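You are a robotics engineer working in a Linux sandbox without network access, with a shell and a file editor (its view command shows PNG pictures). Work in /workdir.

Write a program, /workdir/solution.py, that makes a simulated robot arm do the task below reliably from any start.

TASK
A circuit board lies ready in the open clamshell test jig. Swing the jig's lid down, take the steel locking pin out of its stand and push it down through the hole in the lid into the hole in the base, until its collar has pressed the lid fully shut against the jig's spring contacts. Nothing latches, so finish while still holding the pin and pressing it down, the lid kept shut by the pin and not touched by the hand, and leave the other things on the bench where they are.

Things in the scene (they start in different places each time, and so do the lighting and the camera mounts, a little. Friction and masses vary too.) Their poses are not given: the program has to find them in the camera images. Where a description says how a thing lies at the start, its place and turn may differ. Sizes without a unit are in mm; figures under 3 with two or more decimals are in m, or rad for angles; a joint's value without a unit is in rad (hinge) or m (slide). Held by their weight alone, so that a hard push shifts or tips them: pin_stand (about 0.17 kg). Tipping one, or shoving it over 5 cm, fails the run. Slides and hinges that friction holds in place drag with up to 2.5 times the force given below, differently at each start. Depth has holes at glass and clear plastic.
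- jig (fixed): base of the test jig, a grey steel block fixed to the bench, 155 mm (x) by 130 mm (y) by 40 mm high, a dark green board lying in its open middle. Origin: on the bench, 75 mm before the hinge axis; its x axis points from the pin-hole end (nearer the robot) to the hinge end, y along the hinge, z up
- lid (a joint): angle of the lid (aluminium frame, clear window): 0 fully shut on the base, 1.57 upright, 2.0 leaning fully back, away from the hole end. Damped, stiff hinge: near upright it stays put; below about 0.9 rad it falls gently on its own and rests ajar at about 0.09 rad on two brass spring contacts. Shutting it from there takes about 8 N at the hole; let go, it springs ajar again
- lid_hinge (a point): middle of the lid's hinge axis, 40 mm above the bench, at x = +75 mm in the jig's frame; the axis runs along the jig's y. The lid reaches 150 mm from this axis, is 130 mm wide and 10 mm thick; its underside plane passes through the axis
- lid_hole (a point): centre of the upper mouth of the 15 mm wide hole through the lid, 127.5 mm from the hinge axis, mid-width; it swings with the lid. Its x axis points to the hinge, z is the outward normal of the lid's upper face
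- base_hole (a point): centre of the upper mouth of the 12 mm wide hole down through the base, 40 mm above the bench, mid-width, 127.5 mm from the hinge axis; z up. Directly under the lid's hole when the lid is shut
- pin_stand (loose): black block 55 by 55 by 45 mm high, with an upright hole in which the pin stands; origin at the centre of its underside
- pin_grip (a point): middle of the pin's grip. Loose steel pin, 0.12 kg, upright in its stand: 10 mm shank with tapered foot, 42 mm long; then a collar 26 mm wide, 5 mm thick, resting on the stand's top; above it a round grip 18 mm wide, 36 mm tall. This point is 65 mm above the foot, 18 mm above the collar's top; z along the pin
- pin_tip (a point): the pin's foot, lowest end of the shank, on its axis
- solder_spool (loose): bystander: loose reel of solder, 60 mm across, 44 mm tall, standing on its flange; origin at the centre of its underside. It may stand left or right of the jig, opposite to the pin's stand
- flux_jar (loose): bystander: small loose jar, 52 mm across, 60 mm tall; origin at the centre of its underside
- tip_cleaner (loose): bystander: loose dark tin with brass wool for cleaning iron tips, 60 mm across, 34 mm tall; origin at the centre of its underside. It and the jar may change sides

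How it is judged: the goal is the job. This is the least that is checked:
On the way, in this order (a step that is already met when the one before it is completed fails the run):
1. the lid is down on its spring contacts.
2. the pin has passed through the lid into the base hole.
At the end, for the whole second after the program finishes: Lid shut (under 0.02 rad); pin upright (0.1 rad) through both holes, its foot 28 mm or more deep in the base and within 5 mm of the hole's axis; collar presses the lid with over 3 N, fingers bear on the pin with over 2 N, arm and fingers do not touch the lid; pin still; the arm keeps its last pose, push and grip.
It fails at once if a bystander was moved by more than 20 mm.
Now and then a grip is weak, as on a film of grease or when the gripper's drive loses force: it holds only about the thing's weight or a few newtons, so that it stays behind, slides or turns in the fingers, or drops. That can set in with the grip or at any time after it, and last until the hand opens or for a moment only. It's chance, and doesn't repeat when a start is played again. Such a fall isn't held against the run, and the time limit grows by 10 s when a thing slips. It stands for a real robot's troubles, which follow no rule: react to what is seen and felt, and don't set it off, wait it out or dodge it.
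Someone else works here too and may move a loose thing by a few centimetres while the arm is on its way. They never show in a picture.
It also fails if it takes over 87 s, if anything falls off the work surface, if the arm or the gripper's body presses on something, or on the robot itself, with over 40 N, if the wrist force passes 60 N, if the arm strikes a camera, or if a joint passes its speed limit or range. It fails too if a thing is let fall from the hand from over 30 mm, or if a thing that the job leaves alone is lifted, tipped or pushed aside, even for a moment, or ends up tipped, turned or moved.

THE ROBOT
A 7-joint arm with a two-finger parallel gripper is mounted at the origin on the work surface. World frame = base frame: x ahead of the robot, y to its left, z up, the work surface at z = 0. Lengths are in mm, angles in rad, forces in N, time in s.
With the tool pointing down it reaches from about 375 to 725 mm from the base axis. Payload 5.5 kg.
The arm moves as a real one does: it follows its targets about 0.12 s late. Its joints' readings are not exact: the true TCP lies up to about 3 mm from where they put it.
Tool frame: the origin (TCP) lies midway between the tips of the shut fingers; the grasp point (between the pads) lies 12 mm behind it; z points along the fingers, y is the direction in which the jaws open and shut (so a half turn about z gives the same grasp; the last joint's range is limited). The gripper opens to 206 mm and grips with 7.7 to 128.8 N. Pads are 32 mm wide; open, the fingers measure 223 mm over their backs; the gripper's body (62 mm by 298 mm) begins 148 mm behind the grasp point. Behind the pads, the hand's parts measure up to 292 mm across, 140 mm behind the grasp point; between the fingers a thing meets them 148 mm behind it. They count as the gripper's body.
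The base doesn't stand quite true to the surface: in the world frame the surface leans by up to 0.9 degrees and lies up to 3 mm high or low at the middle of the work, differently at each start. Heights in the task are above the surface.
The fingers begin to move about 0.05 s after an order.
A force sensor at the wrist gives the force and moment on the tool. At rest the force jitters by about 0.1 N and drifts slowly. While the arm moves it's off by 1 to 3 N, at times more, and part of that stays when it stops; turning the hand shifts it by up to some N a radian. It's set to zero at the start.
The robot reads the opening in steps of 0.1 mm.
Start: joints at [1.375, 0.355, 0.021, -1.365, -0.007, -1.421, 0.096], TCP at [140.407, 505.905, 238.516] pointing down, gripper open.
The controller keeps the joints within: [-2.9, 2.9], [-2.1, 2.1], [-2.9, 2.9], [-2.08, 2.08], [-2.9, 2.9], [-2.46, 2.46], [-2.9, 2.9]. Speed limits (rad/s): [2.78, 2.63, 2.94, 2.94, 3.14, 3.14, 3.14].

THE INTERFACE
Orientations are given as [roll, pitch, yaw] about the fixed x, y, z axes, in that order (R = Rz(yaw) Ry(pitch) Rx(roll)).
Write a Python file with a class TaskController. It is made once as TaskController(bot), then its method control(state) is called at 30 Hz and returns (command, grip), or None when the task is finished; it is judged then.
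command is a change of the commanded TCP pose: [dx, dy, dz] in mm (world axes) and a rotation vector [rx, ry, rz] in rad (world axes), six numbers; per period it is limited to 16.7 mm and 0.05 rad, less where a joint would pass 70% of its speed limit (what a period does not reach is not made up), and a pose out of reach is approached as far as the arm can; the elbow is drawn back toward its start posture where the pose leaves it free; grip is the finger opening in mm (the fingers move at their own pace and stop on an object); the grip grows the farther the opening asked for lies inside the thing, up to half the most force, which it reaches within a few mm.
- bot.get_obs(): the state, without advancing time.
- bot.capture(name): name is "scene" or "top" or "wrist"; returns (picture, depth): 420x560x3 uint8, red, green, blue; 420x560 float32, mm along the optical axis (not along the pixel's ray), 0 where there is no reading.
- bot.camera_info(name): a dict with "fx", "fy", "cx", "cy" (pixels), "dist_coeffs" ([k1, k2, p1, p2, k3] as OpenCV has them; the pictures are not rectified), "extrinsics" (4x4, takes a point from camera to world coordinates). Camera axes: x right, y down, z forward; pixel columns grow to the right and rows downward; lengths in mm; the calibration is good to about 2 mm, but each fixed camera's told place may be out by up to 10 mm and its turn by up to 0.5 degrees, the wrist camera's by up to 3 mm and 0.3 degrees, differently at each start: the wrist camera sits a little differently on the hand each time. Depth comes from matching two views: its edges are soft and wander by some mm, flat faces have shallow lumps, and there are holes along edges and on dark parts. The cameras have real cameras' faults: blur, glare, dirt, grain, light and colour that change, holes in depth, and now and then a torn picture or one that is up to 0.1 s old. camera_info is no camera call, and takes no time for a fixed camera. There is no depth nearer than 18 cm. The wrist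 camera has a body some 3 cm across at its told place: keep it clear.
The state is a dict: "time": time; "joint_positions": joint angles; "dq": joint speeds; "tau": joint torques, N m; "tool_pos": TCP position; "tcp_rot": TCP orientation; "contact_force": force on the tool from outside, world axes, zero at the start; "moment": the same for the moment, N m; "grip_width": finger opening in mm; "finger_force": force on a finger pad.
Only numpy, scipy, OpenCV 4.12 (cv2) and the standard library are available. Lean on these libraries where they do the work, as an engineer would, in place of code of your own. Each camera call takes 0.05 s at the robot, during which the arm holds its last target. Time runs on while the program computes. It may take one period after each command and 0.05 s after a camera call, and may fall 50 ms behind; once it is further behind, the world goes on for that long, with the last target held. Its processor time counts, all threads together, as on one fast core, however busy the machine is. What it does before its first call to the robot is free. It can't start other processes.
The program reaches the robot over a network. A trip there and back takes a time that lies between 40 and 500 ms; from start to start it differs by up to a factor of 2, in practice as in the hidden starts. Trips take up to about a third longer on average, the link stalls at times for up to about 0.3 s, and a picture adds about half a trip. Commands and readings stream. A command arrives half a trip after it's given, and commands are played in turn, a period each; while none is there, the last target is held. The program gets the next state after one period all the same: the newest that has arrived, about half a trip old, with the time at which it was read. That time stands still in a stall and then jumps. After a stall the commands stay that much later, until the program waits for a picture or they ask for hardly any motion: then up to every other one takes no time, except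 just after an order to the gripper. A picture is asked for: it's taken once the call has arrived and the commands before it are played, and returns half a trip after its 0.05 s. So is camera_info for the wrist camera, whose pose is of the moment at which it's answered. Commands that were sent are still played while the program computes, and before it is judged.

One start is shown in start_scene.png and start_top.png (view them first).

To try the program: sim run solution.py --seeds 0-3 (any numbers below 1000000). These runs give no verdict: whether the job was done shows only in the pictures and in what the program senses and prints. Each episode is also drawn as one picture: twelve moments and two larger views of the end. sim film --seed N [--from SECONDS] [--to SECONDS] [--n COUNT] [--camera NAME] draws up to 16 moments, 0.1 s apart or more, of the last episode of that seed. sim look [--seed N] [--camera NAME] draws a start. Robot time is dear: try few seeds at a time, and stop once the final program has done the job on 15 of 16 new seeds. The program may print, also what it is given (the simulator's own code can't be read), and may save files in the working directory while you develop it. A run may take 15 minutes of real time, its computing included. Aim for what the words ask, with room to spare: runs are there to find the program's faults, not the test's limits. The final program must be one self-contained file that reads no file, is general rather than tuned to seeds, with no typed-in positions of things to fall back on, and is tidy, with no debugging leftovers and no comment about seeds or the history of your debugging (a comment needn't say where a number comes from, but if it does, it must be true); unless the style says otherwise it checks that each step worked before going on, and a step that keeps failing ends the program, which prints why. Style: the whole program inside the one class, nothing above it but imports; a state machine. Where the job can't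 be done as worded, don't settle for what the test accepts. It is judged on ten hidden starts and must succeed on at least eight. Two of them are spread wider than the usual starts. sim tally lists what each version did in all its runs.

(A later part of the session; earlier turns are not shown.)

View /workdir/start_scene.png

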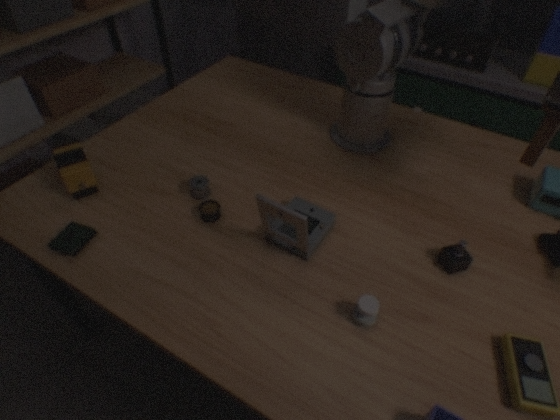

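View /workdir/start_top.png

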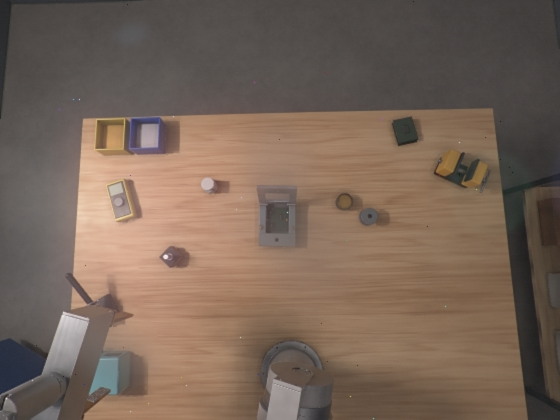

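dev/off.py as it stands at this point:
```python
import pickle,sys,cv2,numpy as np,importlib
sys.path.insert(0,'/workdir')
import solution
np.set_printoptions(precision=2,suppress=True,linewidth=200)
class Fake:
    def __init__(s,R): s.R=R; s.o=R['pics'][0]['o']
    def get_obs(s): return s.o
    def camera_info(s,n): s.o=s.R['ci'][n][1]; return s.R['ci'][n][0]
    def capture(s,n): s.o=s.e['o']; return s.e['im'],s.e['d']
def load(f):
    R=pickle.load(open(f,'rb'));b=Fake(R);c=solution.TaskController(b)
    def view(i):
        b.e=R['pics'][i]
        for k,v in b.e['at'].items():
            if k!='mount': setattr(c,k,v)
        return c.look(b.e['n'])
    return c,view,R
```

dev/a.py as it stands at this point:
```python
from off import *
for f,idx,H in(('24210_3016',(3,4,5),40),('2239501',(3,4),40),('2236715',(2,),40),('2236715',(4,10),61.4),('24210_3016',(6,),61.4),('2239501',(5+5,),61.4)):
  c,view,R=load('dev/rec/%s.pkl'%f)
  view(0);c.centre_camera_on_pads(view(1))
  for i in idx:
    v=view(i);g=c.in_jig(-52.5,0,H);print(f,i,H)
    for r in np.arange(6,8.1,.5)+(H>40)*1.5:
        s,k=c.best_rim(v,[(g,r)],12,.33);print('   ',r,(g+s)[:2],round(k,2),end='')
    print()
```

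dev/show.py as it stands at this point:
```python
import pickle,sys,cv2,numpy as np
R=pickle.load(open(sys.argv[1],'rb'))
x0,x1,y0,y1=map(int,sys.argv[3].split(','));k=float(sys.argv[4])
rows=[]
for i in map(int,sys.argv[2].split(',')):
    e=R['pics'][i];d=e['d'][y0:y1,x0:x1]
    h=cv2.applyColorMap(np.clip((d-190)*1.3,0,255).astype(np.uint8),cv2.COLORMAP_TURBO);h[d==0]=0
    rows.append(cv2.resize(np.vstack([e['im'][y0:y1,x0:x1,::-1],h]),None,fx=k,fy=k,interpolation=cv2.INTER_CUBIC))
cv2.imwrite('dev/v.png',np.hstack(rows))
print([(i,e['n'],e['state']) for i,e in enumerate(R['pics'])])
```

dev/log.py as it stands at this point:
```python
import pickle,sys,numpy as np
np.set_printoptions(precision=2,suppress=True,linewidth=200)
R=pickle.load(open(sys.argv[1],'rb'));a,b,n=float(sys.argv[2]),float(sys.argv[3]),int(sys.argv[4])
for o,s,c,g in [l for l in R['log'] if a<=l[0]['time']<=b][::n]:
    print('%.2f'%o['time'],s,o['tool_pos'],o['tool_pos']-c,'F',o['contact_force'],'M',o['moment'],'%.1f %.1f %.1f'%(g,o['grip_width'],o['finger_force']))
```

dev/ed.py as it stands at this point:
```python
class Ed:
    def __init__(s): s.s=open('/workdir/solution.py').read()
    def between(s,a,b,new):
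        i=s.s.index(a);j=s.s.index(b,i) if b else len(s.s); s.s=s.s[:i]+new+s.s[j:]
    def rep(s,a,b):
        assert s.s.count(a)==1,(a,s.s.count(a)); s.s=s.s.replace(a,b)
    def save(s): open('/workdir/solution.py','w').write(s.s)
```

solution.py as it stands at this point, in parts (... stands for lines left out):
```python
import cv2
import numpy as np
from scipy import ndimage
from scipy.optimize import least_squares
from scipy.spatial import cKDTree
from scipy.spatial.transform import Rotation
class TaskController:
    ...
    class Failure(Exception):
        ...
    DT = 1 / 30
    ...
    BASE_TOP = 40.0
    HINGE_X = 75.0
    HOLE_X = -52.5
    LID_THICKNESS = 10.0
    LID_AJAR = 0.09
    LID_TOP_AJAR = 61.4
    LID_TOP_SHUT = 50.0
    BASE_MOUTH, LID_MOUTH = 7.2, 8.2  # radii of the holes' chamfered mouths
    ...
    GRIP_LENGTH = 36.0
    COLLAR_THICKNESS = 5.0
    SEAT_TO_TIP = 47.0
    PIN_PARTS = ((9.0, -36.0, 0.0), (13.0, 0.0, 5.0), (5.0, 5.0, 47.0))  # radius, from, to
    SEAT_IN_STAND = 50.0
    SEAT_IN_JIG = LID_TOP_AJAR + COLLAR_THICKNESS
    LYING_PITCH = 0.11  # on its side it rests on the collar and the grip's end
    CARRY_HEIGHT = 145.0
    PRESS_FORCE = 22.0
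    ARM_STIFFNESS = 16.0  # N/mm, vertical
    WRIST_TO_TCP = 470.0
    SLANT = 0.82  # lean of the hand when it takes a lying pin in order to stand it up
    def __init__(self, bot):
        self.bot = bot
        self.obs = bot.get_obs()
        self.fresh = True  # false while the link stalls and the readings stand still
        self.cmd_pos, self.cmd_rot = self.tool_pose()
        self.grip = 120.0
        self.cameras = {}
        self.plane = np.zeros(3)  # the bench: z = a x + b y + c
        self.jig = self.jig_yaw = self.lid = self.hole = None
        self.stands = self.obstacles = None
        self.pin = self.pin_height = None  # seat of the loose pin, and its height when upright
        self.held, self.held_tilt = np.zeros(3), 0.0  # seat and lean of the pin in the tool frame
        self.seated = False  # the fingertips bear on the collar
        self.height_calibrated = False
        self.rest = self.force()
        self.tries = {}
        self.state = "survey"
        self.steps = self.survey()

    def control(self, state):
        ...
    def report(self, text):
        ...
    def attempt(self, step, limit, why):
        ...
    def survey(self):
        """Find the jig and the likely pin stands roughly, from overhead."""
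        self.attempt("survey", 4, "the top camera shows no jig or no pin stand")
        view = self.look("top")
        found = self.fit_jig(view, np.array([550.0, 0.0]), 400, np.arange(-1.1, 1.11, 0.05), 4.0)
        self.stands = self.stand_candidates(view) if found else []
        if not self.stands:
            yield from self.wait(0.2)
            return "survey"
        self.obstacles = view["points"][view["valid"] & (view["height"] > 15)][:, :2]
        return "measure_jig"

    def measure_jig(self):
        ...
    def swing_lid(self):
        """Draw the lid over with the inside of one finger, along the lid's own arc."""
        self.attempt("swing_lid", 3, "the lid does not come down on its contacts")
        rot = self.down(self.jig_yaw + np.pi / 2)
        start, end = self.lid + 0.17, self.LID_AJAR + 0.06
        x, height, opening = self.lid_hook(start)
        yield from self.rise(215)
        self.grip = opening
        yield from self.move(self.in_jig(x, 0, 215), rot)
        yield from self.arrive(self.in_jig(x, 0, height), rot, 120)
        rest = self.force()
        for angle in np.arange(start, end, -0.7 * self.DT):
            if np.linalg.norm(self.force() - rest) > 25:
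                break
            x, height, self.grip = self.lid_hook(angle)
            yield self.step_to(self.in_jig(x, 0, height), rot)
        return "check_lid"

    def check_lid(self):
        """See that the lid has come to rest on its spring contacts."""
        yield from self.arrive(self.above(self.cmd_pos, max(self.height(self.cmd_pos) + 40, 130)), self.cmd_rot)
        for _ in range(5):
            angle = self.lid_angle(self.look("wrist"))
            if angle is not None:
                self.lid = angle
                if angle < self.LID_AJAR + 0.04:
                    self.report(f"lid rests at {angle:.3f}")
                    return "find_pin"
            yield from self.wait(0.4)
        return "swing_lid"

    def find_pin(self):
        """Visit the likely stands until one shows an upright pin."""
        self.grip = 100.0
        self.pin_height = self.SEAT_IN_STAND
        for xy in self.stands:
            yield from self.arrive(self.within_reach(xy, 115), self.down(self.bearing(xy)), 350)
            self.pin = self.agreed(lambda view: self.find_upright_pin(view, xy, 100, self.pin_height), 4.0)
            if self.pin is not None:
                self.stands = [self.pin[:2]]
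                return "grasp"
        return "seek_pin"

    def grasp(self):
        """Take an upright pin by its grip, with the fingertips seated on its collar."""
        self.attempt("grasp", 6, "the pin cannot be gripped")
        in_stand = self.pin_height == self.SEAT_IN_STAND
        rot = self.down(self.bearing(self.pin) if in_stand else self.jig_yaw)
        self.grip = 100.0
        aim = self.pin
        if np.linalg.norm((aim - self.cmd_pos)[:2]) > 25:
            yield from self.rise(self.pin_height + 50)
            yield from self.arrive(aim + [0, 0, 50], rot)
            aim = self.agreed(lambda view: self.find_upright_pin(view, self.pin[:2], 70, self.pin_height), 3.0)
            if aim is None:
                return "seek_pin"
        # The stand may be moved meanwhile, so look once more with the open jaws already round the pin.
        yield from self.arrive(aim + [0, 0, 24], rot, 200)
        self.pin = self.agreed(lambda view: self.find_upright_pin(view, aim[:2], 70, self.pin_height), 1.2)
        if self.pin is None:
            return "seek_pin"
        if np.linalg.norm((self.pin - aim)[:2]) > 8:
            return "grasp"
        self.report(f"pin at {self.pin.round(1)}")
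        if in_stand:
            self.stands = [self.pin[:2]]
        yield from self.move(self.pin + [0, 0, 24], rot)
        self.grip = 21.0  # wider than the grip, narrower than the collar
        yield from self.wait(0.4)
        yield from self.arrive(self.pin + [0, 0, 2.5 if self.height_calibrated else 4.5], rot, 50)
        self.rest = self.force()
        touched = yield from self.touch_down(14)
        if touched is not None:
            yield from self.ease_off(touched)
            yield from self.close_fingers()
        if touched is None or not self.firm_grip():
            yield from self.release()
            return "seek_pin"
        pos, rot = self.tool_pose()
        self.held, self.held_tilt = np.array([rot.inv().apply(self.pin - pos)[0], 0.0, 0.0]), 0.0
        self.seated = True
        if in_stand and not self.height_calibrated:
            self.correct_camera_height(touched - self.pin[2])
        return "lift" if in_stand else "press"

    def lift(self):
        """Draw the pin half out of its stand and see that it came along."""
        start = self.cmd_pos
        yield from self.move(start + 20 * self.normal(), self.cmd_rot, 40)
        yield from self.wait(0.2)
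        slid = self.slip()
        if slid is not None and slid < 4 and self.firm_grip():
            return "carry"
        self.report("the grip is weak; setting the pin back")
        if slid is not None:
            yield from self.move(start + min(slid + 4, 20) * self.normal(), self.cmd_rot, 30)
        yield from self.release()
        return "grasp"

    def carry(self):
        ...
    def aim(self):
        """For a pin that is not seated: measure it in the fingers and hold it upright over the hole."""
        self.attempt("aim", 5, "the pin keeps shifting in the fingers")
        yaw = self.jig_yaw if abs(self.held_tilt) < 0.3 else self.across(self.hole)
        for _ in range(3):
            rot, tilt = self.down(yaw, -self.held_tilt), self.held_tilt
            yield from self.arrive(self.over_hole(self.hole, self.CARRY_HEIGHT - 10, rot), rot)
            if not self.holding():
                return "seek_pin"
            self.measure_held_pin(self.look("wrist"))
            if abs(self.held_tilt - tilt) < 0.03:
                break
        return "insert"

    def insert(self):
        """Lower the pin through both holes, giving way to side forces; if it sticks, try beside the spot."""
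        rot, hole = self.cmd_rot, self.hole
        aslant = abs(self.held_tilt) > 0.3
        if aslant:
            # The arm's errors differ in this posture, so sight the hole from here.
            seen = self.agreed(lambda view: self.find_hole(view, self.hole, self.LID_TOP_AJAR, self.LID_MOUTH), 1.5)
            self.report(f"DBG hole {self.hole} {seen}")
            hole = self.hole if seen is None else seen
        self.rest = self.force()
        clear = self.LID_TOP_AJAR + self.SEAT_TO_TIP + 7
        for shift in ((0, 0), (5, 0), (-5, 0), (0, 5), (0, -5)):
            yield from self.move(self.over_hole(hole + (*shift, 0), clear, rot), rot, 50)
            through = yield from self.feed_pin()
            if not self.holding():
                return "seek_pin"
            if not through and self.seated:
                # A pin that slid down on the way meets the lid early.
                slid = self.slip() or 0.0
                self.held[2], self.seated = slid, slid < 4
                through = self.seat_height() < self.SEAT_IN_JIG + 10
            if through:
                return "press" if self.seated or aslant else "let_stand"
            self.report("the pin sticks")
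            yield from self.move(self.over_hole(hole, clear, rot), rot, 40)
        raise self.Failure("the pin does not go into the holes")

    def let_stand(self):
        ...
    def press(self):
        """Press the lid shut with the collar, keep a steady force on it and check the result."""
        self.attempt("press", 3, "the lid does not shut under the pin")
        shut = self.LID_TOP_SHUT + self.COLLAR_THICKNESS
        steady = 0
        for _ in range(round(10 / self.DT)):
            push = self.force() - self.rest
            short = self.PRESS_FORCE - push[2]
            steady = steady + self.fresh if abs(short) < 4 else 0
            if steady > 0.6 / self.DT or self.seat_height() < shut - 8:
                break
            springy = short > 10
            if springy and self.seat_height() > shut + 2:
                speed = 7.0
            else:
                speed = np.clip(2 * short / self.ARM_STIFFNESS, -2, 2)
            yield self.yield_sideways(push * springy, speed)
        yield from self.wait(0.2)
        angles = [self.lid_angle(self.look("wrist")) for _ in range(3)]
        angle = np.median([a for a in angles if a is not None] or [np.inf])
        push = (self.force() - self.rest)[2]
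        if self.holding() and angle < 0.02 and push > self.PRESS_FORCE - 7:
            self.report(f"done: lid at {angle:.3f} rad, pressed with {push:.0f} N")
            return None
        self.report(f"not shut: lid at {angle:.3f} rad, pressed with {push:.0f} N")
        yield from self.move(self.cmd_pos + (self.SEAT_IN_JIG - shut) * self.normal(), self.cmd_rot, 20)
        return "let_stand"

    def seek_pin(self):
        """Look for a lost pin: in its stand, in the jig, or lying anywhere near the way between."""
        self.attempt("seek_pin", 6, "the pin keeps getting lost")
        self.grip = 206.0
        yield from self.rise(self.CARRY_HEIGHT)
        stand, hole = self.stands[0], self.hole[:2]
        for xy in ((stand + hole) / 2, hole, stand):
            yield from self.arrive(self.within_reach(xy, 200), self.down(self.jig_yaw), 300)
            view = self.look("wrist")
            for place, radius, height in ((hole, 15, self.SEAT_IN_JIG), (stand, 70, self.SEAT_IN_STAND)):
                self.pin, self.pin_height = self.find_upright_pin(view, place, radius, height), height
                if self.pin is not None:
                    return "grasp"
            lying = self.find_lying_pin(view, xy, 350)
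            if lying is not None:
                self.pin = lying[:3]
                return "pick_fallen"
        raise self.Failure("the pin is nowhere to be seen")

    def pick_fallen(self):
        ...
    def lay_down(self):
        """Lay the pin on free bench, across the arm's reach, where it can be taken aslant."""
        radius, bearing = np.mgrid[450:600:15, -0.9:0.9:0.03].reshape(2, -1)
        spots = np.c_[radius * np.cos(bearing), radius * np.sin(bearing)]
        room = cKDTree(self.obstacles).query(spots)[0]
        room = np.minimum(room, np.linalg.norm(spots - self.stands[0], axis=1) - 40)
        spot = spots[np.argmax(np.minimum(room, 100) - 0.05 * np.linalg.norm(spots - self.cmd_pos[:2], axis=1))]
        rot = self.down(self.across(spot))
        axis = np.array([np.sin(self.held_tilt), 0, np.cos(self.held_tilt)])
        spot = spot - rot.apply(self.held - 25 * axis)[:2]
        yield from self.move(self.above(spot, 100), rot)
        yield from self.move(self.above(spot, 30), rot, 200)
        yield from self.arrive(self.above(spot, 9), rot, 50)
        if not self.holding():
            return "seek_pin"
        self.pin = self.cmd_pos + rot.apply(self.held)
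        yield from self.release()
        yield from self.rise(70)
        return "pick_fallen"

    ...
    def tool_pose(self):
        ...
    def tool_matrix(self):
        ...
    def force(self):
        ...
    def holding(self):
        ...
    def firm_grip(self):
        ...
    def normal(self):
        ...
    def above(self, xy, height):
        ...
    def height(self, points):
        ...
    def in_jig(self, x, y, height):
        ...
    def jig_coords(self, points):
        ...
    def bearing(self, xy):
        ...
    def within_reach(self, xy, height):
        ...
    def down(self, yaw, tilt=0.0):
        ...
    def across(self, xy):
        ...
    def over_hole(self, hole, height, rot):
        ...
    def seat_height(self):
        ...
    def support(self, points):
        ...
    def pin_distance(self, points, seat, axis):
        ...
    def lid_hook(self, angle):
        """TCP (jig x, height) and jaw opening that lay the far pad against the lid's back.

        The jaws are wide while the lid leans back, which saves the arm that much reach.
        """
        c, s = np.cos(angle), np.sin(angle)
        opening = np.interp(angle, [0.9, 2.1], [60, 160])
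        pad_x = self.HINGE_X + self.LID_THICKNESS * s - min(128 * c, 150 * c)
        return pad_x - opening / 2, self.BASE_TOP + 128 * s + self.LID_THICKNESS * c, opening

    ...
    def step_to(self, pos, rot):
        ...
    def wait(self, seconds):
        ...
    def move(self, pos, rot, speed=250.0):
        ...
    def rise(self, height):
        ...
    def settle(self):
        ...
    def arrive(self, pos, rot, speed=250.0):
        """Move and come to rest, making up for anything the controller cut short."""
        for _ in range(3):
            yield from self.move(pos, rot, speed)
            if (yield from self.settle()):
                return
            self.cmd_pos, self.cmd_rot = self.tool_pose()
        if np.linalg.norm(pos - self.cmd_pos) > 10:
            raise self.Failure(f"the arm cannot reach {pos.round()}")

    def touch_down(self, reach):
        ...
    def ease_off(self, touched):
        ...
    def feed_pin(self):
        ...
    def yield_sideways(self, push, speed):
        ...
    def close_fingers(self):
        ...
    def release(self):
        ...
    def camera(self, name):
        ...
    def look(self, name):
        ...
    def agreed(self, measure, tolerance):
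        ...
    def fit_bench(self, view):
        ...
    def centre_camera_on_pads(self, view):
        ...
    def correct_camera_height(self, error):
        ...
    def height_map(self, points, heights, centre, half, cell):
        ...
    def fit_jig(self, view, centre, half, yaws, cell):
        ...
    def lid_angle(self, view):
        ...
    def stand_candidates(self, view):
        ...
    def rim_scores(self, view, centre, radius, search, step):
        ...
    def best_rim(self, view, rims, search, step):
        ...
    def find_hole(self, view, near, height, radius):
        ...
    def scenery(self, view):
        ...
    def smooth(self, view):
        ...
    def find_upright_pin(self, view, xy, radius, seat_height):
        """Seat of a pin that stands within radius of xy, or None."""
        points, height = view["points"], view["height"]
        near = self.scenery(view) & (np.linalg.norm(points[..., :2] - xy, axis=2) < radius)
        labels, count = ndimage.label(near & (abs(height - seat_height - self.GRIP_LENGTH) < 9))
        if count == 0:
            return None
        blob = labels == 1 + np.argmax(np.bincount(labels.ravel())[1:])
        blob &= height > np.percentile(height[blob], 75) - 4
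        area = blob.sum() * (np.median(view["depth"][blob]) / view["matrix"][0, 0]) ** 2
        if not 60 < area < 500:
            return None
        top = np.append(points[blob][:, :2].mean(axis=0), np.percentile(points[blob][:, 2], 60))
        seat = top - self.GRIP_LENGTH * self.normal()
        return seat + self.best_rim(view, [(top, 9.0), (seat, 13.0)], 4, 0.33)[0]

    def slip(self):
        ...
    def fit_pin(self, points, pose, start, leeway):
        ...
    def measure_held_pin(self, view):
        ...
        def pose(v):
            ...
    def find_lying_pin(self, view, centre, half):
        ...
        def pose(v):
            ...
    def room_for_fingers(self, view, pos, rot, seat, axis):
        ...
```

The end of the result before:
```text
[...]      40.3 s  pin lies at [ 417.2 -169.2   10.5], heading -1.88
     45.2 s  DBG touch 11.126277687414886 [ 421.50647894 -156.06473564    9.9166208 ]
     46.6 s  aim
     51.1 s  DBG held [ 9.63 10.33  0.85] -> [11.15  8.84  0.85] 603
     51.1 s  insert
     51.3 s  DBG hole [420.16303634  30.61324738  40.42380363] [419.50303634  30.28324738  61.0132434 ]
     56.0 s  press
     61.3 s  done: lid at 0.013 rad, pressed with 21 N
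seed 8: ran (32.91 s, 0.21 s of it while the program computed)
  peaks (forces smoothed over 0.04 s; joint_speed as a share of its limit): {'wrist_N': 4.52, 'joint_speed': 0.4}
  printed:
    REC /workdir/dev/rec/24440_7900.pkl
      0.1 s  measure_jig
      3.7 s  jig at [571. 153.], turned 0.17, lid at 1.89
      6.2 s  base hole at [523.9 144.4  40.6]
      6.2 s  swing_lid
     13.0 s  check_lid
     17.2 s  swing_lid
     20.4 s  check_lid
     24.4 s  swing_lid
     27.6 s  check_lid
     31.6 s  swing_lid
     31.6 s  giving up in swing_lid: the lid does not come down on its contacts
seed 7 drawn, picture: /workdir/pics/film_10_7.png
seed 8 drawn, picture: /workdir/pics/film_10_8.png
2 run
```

```bash
cd /workdir; cat > dev/a.py <<'E'
from off import *
for f in('24440_7900','24440_2528'):
  c,view,R=load('dev/rec/%s.pkl'%f)
  view(0);c.centre_camera_on_pads(view(1))
  for i,e in enumerate(R['pics']):
    if e['state'] in('check_lid','press'): v=view(i);print(i,e['o']['time'],c.lid_angle(v),c.obs['tool_pos'],c.plane)
E
python3 dev/a.py; python3 dev/show.py dev/rec/24440_7900.pkl 5 0,560,0,420 1.3 >/dev/null; python3 dev/log.py dev/rec/24440_2528.pkl 51 62 8
```

View /workdir/dev/v.png

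View /workdir/pics/film_10_7.png

```text
5 14.625 0.19120013456281348 [497.46 140.26 131.88] [-0.   -0.01  4.24]
6 15.2333 0.19029892686638986 [497.48 140.25 131.3 ] [-0.01 -0.01  4.34]
7 15.75 0.1903953318340689 [497.49 140.25 131.27] [-0.01 -0.01  4.3 ]
8 16.2917 0.19063601523475765 [497.49 140.26 131.26] [-0.01 -0.01  4.27]
9 16.8167 0.19072724996259632 [497.5  140.26 131.27] [-0.01 -0.01  4.31]
10 21.9417 0.14767052952271775 [497.51 140.39 132.18] [-0.01 -0.01  4.42]
11 22.4667 0.14810991784441885 [496.96 140.13 131.12] [-0.01 -0.01  4.33]
12 22.975 0.14799900025571078 [496.65 140.02 131.13] [-0.01 -0.01  4.48]
13 23.5083 0.14816857135332218 [496.62 140.01 131.04] [-0.01 -0.01  4.32]
14 24.0417 0.14791936712222692 [496.52 139.96 130.76] [-0.01 -0.01  4.35]
15 29.0333 0.14843606520437214 [497.   140.19 130.83] [-0.   -0.01  4.33]
16 29.5667 0.14789682232385298 [497.12 140.2  131.26] [-0.01 -0.01  4.31]
17 30.0917 0.14732030432586446 [497.12 140.19 131.26] [-0.01 -0.01  4.34]
18 30.625 0.14867548137862407 [497.12 140.2  131.26] [-0.01 -0.01  4.3 ]
19 31.1583 0.1473315329448297 [497.12 140.2  131.27] [-0.01 -0.01  4.29]
5 13.1 0.09666723366924512 [392.59  35.22 132.3 ] [0.   0.01 0.18]
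21 61.1167 0.012609439974132663 [417.33  31.91  68.28] [ 0.01  0.01 -1.81]
22 61.225 0.011482669851295021 [417.33  31.92  68.28] [ 0.01  0.01 -1.73]
23 61.3333 0.013250030409254501 [417.33  31.92  68.28] [ 0.01  0.01 -1.81]
51.37 insert [419.94  28.34 149.96] [0.13 0.39 0.98] F [-2.3  -2.22 -2.26] M [-2.08 -0.05 -0.01] 0.0 16.9 64.3
51.64 insert [420.51  28.01 148.16] [ 1.02 -0.98  8.82] F [-2.18 -1.89 -1.61] M [-2.04 -0.06 -0.02] 0.0 16.9 64.3
51.91 insert [419.89  29.41 137.31] [ 0.72 -0.62  7.61] F [-2.07 -2.79 -2.16] M [-2.1  -0.05 -0.01] 0.0 16.9 64.3
52.17 insert [418.98  30.67 129.32] [-0.18  0.56  2.9 ] F [-2.47 -2.34 -2.71] M [-2.08 -0.04 -0.  ] 0.0 16.9 64.3
52.44 insert [419.5   30.35 125.92] [0.32 0.19 3.24] F [-2.28 -2.9  -2.29] M [-2.09 -0.05 -0.01] 0.0 16.9 64.3
52.71 insert [419.32  30.56 122.  ] [0.12 0.34 3.05] F [-2.36 -1.97 -2.84] M [-2.08 -0.05 -0.01] 0.0 16.9 64.3
52.97 insert [419.34  30.61 118.39] [0.13 0.34 3.18] F [-2.32 -2.37 -2.62] M [-2.07 -0.06 -0.  ] 0.0 16.9 64.3
53.23 insert [419.35  30.66 114.65] [0.12 0.35 3.17] F [-2.16 -2.08 -2.56] M [-2.07 -0.06 -0.01] 0.0 16.9 64.3
53.51 insert [419.37  30.71 110.8 ] [0.12 0.34 3.06] F [-2.4  -1.84 -2.03] M [-2.07 -0.04 -0.  ] 0.0 16.9 64.3
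53.77 insert [419.39  30.77 107.19] [0.12 0.34 3.17] F [-2.53 -2.51 -2.24] M [-2.07 -0.05 -0.02] 0.0 16.9 64.3
54.03 insert [419.37  30.84 103.59] [0.09 0.38 2.37] F [-2.1  -2.11 -2.17] M [-2.07 -0.05 -0.01] 0.0 16.9 64.3
54.31 insert [419.44  30.83 100.87] [0.15 0.34 2.33] F [-2.2  -2.2  -2.61] M [-2.07 -0.04 -0.01] 0.0 16.9 64.3
54.57 insert [419.37  30.92  98.3 ] [0.07 0.38 2.42] F [-3.01 -2.18 -1.58] M [-1.94  0.08  0.12] 0.0 16.9 64.3
54.82 insert [418.82  31.18  95.94] [-0.2   0.6   2.61] F [-5.61 -1.95 -2.34] M [-1.82  0.82  0.77] 0.0 16.9 64.3
55.11 insert [418.85  31.04  94.15] [0.31 0.39 2.49] F [-7.58 -1.88 -1.77] M [-1.67  1.33  1.2 ] 0.0 16.9 64.3
55.38 insert [418.68  31.03  92.58] [0.94 0.26 4.65] F [-6.64 -1.67 -1.49] M [-1.69  1.09  1.03] 0.0 16.9 64.3
55.63 insert [418.28  31.04  88.92] [0.86 0.14 3.79] F [-4.4  -1.35 -1.83] M [-1.84  0.53  0.52] 0.0 16.9 64.3
55.91 insert [418.01  31.11  85.61] [0.62 0.14 4.22] F [-2.71 -2.4  -2.19] M [-1.99  0.12  0.15] 0.0 16.9 64.3
56.17 press [417.78  31.25  81.83] [0.38 0.25 3.  ] F [-2.34 -2.23 -1.13] M [-1.81 -0.03 -0.02] 0.0 16.9 64.3
56.43 press [417.52  31.44  79.4 ] [0.11 0.41 2.43] F [-2.31 -2.43  0.12] M [-1.63  0.09  0.07] 0.0 16.9 64.3
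56.71 press [417.49  31.51  77.55] [0.08 0.46 2.22] F [-2.69 -2.24  0.92] M [-1.35  0.15  0.11] 0.0 16.9 64.3
56.95 press [417.48  31.55  75.83] [0.06 0.47 2.36] F [-2.89 -2.04  1.67] M [-1.13  0.19  0.16] 0.0 16.9 64.3
57.23 press [417.45  31.56  74.24] [0.03 0.47 1.94] F [-2.77 -2.22  2.93] M [-0.93  0.25  0.2 ] 0.0 16.9 64.3
57.51 press [417.52  31.54  72.68] [0.09 0.43 2.08] F [-3.29 -1.91  2.99] M [-0.78  0.32  0.25] 0.0 16.9 64.3
57.77 press [417.42  31.59  70.91] [0.03 0.46 0.84] F [-3.41 -2.21  3.96] M [-0.63  0.39  0.31] 0.0 16.9 64.3
58.03 press [417.39  31.6   70.42] [0.08 0.46 0.87] F [-3.78 -2.2   4.28] M [-0.55  0.45  0.37] 0.0 16.9 64.3
58.30 press [417.35  31.61  69.93] [0.15 0.46 0.89] F [-3.62 -2.15  4.53] M [-0.5   0.4   0.32] 0.0 16.9 64.3
58.57 press [417.3   31.62  69.45] [0.16 0.47 0.9 ] F [-3.34 -2.35  4.86] M [-0.48  0.37  0.26] 0.0 16.9 64.3
58.83 press [417.27  31.63  68.97] [0.16 0.48 0.92] F [-3.37 -2.28  4.84] M [-0.41  0.36  0.26] 0.0 16.9 64.3
59.10 press [417.24  31.66  68.54] [0.18 0.51 0.96] F [-3.17 -2.97  7.11] M [-0.1   0.34  0.22] 0.0 16.9 64.3
59.37 press [417.24  31.7   68.44] [0.2  0.57 1.18] F [-3.06 -4.23 11.63] M [0.69 0.41 0.2 ] 0.0 16.9 64.3
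59.63 press [417.27  31.73  68.38] [0.23 0.6  1.33] F [-3.13 -5.21 14.53] M [1.14 0.51 0.27] 0.0 16.9 64.3
59.90 press [417.3   31.79  68.34] [0.26 0.66 1.44] F [-3.33 -5.59 16.01] M [1.37 0.58 0.34] 0.0 16.9 64.3
60.17 press [417.32  31.85  68.34] [0.28 0.72 1.56] F [-3.16 -5.92 16.15] M [1.44 0.55 0.3 ] 0.0 16.9 64.3
60.44 press [417.32  31.91  68.27] [0.28 0.78 1.58] F [-2.52 -6.55 19.49] M [2.   0.45 0.12] 0.0 16.9 64.3
60.52 press [417.31  31.92  68.26] [0.27 0.79 1.57] F [-2.32 -7.02 19.71] M [2.03 0.46 0.14] 0.0 16.9 64.3
60.97 None [417.32  31.92  68.28] [0.28 0.79 1.59] F [-2.91 -6.84 18.79] M [1.86 0.56 0.25] 0.0 16.9 64.3
```

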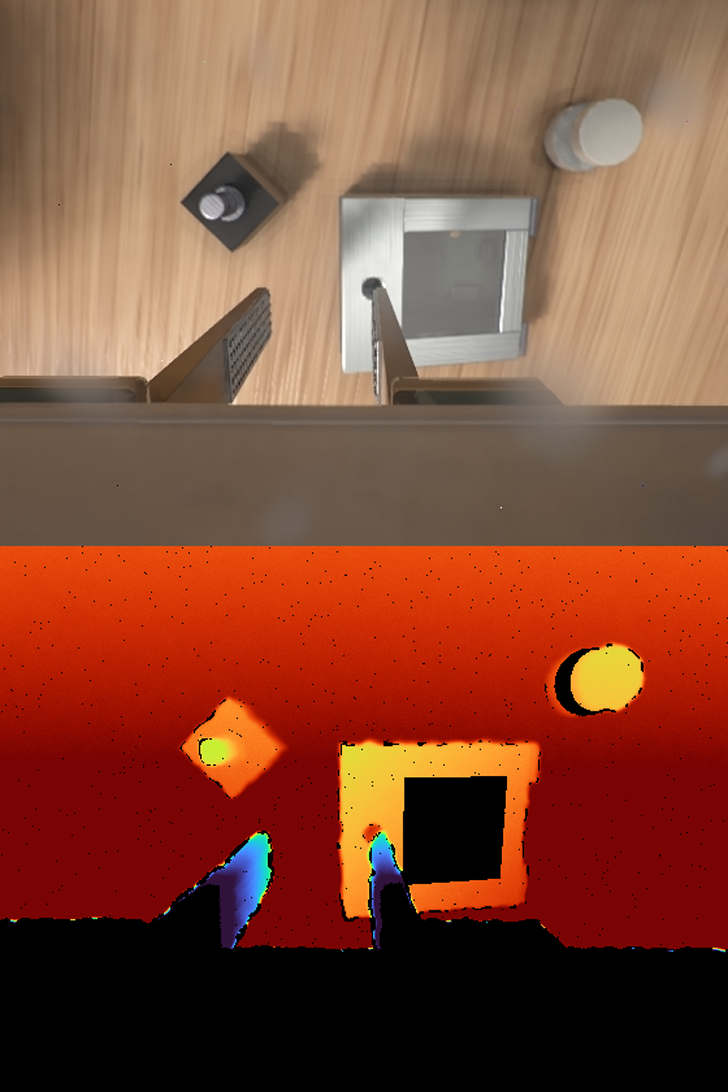

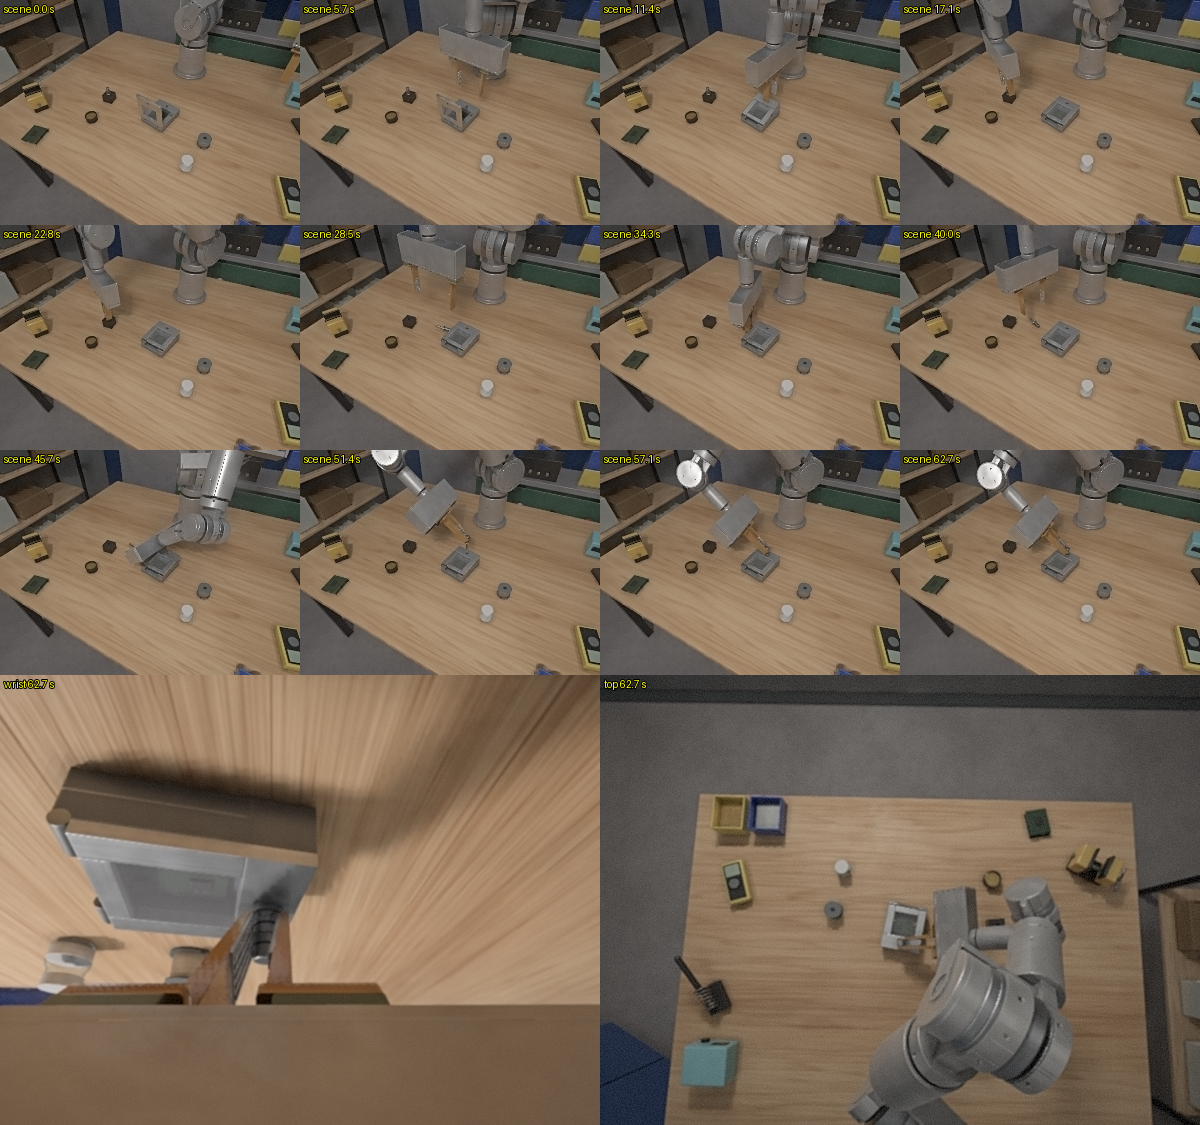

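```bash
cd /workdir; python3 - <<'E'
import sys;sys.path.insert(0,'dev')
from ed import Ed
e=Ed()
e.rep('''        """Draw the lid over with the inside of one finger, along the lid's own arc."""''','''        """Draw the lid over with one finger along its arc, right onto the springs: a stiff one won't fall."""''')
e.rep('self.LID_AJAR + 0.06','self.LID_AJAR - 0.03')
e.rep('''np.arange(start, end, -0.7 * self.DT):''','''np.linspace(start, end, round((start - end) / 0.7 / self.DT) + 2):''')
e.rep('''            yield self.step_to(self.in_jig(x, 0, height), rot)
''','''            yield self.step_to(self.in_jig(x, 0, height), rot)
        yield from self.wait(0.35)
''')
e.rep('np.interp(angle, [0.9, 2.1], [60, 160])','np.interp(angle, [0.3, 0.9, 2.1], [42, 60, 160])')
e.rep('angle < self.LID_AJAR + 0.04','angle < self.LID_AJAR + 0.03')
e.rep('for _ in range(5):\n            angle','for _ in range(3):\n            angle')
e.rep('angle < 0.02 and','angle < 0.03 and')
e.rep('''        self.attempt("survey", 4, "the top camera shows no jig or no pin stand")
        view = self.look("top")
        found = self.fit_jig(view, np.array([550.0, 0.0]), 400, np.arange(-1.1, 1.11, 0.05), 4.0)
        self.stands = self.stand_candidates(view) if found else []
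        if not self.stands:
            yield from self.wait(0.2)
            return "survey"
''','''        self.attempt("survey", 4, "the top camera shows no jig")
        view = self.look("top")
        middle_of_reach = np.array([550.0, 0.0])
        if not self.fit_jig(view, middle_of_reach, 400, np.arange(-1.1, 1.11, 0.05), 4.0):
            yield from self.wait(0.2)
            return "survey"
        self.stands = self.stand_candidates(view)
''')
e.between('''        """Visit the likely stands''','''    def grasp''','''        """Visit the likely stands, then scan both sides of the jig, until an upright pin is seen."""
        self.grip = 100.0
        self.pin_height = self.SEAT_IN_STAND
        visits = [(xy, 115, 100) for xy in self.stands]
        visits += [(self.in_jig(-60, side * 220, 0)[:2], 220, 260) for side in (1, -1)]
        for xy, height, radius in visits:
            yield from self.arrive(self.within_reach(xy, height), self.down(self.bearing(xy)), 350)
            self.pin = self.agreed(lambda view: self.find_upright_pin(view, xy, radius, self.pin_height), 4.0)
            if self.pin is not None:
                self.stand = self.pin[:2]
                return "grasp"
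        raise self.Failure("no pin stands beside the jig")

''')
e.rep('self.stands = self.obstacles = None','self.stands = self.stand = self.obstacles = None')
e.rep('''            self.stands = [self.pin[:2]]''','''            self.stand = self.pin[:2]''')
e.rep('stand, hole = self.stands[0], self.hole[:2]','stand, hole = self.stand, self.hole[:2]')
e.rep('spots - self.stands[0]','spots - self.stand')
e.rep('''        self.grip = 100.0
        aim = self.pin''','''        yield from self.rise(self.pin_height + 24)
        self.grip = 100.0
        aim = self.pin''')
e.rep('''        self.grip = 206.0
        yield from self.rise(self.CARRY_HEIGHT)
''','''        yield from self.rise(self.CARRY_HEIGHT)
        self.grip = 206.0
''')
e.rep('''        if slid is not None and slid < 4 and self.firm_grip():''','''        if self.firm_grip() and (slid is None or slid < 4):''')
e.rep('''            if not through and self.seated:
                # A pin that slid down on the way meets the lid early.
                slid = self.slip() or 0.0
                self.held[2], self.seated = slid, slid < 4
''','''            if self.seated:
                # A pin that slid down on the way meets the lid early.
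                self.held[2] = self.slip() or 0.0
                self.seated = self.held[2] < 4
''')
e.between('''        labels, count = ndimage.label(near &''','''    def slip''','''        labels, _ = ndimage.label(near & (abs(height - seat_height - self.GRIP_LENGTH) < 9))
        for label in 1 + np.argsort(-np.bincount(labels.ravel())[1:])[:4]:
            blob = labels == label
            blob &= height > np.percentile(height[blob], 75) - 4
            area = blob.sum() * (np.median(view["depth"][blob]) / view["matrix"][0, 0]) ** 2
            if 60 < area < 500 and np.ptp(points[blob][:, :2], axis=0).max() < 35:
                top = np.append(points[blob][:, :2].mean(axis=0), np.percentile(points[blob][:, 2], 60))
                seat = top - self.GRIP_LENGTH * self.normal()
                return seat + self.best_rim(view, [(top, 9.0), (seat, 13.0)], 4, 0.33)[0]
        return None

''')
e.save()
E
cat > dev/drop.py <<'E'

class TaskController(TaskController):
    DROP=None
    def control(s,st):
        r=super().control(st)
        if r is not None and s.state==STATE:
            d=np.linalg.norm(st['tool_pos'][:2]-s.stand)/np.linalg.norm(s.hole[:2]-s.stand)
            if d>FRAC and s.DROP is None: s.DROP=0; print('TEST DROP',st['time'])
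            if s.DROP is not None and s.DROP<TICKS: s.DROP+=1; return r[0],WIDTH
        return r
E
t(){ (cat solution.py dev/wrap.py dev/drop.py; echo "STATE,FRAC,TICKS,WIDTH=$2") > dev/run$1.py; sim run dev/run$1.py --seeds $1; }
t 8 "'carry',0.3,2,18.6"; t 9 "'carry',0.8,10,26"; t 10 "'lift',-1,25,19"
```

```text
seed 8: ran (45.08 s, 0.25 s of it while the program computed)
  peaks (forces smoothed over 0.04 s; joint_speed as a share of its limit): {'wrist_N': 22.62, 'joint_speed': 0.44}
  printed:
    REC /workdir/dev/rec/24542_7900.pkl
      0.1 s  measure_jig
      3.6 s  jig at [571. 153.], turned 0.17, lid at 1.89
      6.2 s  base hole at [523.9 144.4  40.6]
      6.2 s  swing_lid
     13.2 s  check_lid
     14.9 s  lid rests at 0.075
     14.9 s  find_pin
     17.4 s  grasp
     19.7 s  pin at [409.3 186.4  51.3]
     24.2 s  lift
     25.4 s  carry
    TEST DROP 26.5833
     28.2 s  the pin has slid in the fingers
     28.2 s  aim
     29.0 s  DBG held [-0.05  6.52  0.  ] -> [0.18 6.51 0.02] 275
     29.0 s  insert
     33.5 s  let_stand
     35.6 s  grasp
     36.7 s  pin at [529.2 146.5  63.6]
     40.4 s  press
     43.7 s  done: lid at 0.000 rad, pressed with 20 N
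seed 8 drawn, picture: /workdir/pics/film_11_8.png
1 run
seed 9: ran (78.67 s, 1.52 s of it while the program computed)
  peaks (forces smoothed over 0.04 s; joint_speed as a share of its limit): {'wrist_N': 31.29, 'joint_speed': 0.7}
  printed:
    REC /workdir/dev/rec/24576_7235.pkl
      0.1 s  measure_jig
      3.5 s  jig at [553.  37.], turned 0.17, lid at 1.84
      5.9 s  base hole at [505.2  29.7  42.7]
      5.9 s  swing_lid
     12.8 s  check_lid
     14.2 s  lid rests at 0.069
     14.2 s  find_pin
     17.9 s  grasp
     19.4 s  pin at [ 381.1 -314.1   55.3]
     25.0 s  lift
     26.2 s  carry
    TEST DROP 28.3833
     29.6 s  seek_pin
     31.1 s  DBG lying score 0.53 [584. 182.] 1.8 -> [5.8434e+02 1.7002e+02 1.0690e+01 1.9300e+00 1.1000e-01] area 1952
     33.3 s  DBG lying score 0.88 [586. 171.] 2.0 -> [5.8605e+02 1.7000e+02 1.0010e+01 1.9200e+00 9.0000e-02] area 1140
     33.3 s  pick_fallen
     35.0 s  DBG lying score 0.94 [585. 171.] 2.0 -> [5.8607e+02 1.7007e+02 1.0540e+01 1.9500e+00 1.0000e-01] area 789
     35.3 s  DBG lying score 0.94 [585. 171.] 2.0 -> [5.8601e+02 1.7061e+02 1.0660e+01 1.9200e+00 1.0000e-01] area 792
     35.3 s  pin lies at [586.  170.3  10.6], heading 1.94
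     40.4 s  lay_down
     43.9 s  pick_fallen
     45.4 s  DBG lying score 0.90 [475. 221.] 2.0 -> [4.7606e+02 2.2168e+02 1.1530e+01 1.9500e+00 9.0000e-02] area 807
     45.6 s  DBG lying score 0.91 [475. 224.] 2.0 -> [4.7534e+02 2.2181e+02 1.1650e+01 1.9600e+00 9.0000e-02] area 788
     45.6 s  pin lies at [475.7 221.7  11.6], heading 1.96
     55.4 s  DBG touch 9.787101115883074 [481.06975828 208.95395285  10.8777733 ]
     56.6 s  aim
     60.9 s  DBG held [10.83  8.56  0.85] -> [12.59  8.55  0.93] 570
     62.4 s  DBG held [12.59  8.55  0.93] -> [13.07  8.77  0.93] 552
     62.4 s  insert
     62.6 s  DBG hole [505.17303634  29.69675262  39.99749152] [507.15303634  36.46175262  61.91598832]
     65.8 s  the pin sticks
     69.0 s  the pin sticks
     74.3 s  press
     77.2 s  done: lid at 0.009 rad, pressed with 20 N
seed 9 drawn, picture: /workdir/pics/film_12_9.png
1 run
seed 10: ran (45.43 s, 0.29 s of it while the program computed)
  peaks (forces smoothed over 0.04 s; joint_speed as a share of its limit): {'wrist_N': 40.77, 'joint_speed': 0.4}
  printed:
    REC /workdir/dev/rec/24632_2176.pkl
      0.1 s  measure_jig
      3.9 s  jig at [ 503. -125.], turned -0.22, lid at 1.80
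      6.3 s  base hole at [ 457.  -115.2   40.8]
      6.3 s  swing_lid
     13.2 s  check_lid
     14.9 s  lid rests at 0.087
     14.9 s  find_pin
     17.6 s  grasp
     18.8 s  pin at [393.4 378.4  54.4]
     22.4 s  lift
    TEST DROP 22.3917
     23.5 s  the grip is weak; setting the pin back
     24.1 s  grasp
     24.8 s  pin at [391.7 377.8  55.2]
     28.6 s  lift
     29.7 s  carry
     33.8 s  insert
     37.9 s  press
     44.0 s  done: lid at -0.000 rad, pressed with 21 N
seed 10 drawn, picture: /workdir/pics/film_13_10.png
1 run
```

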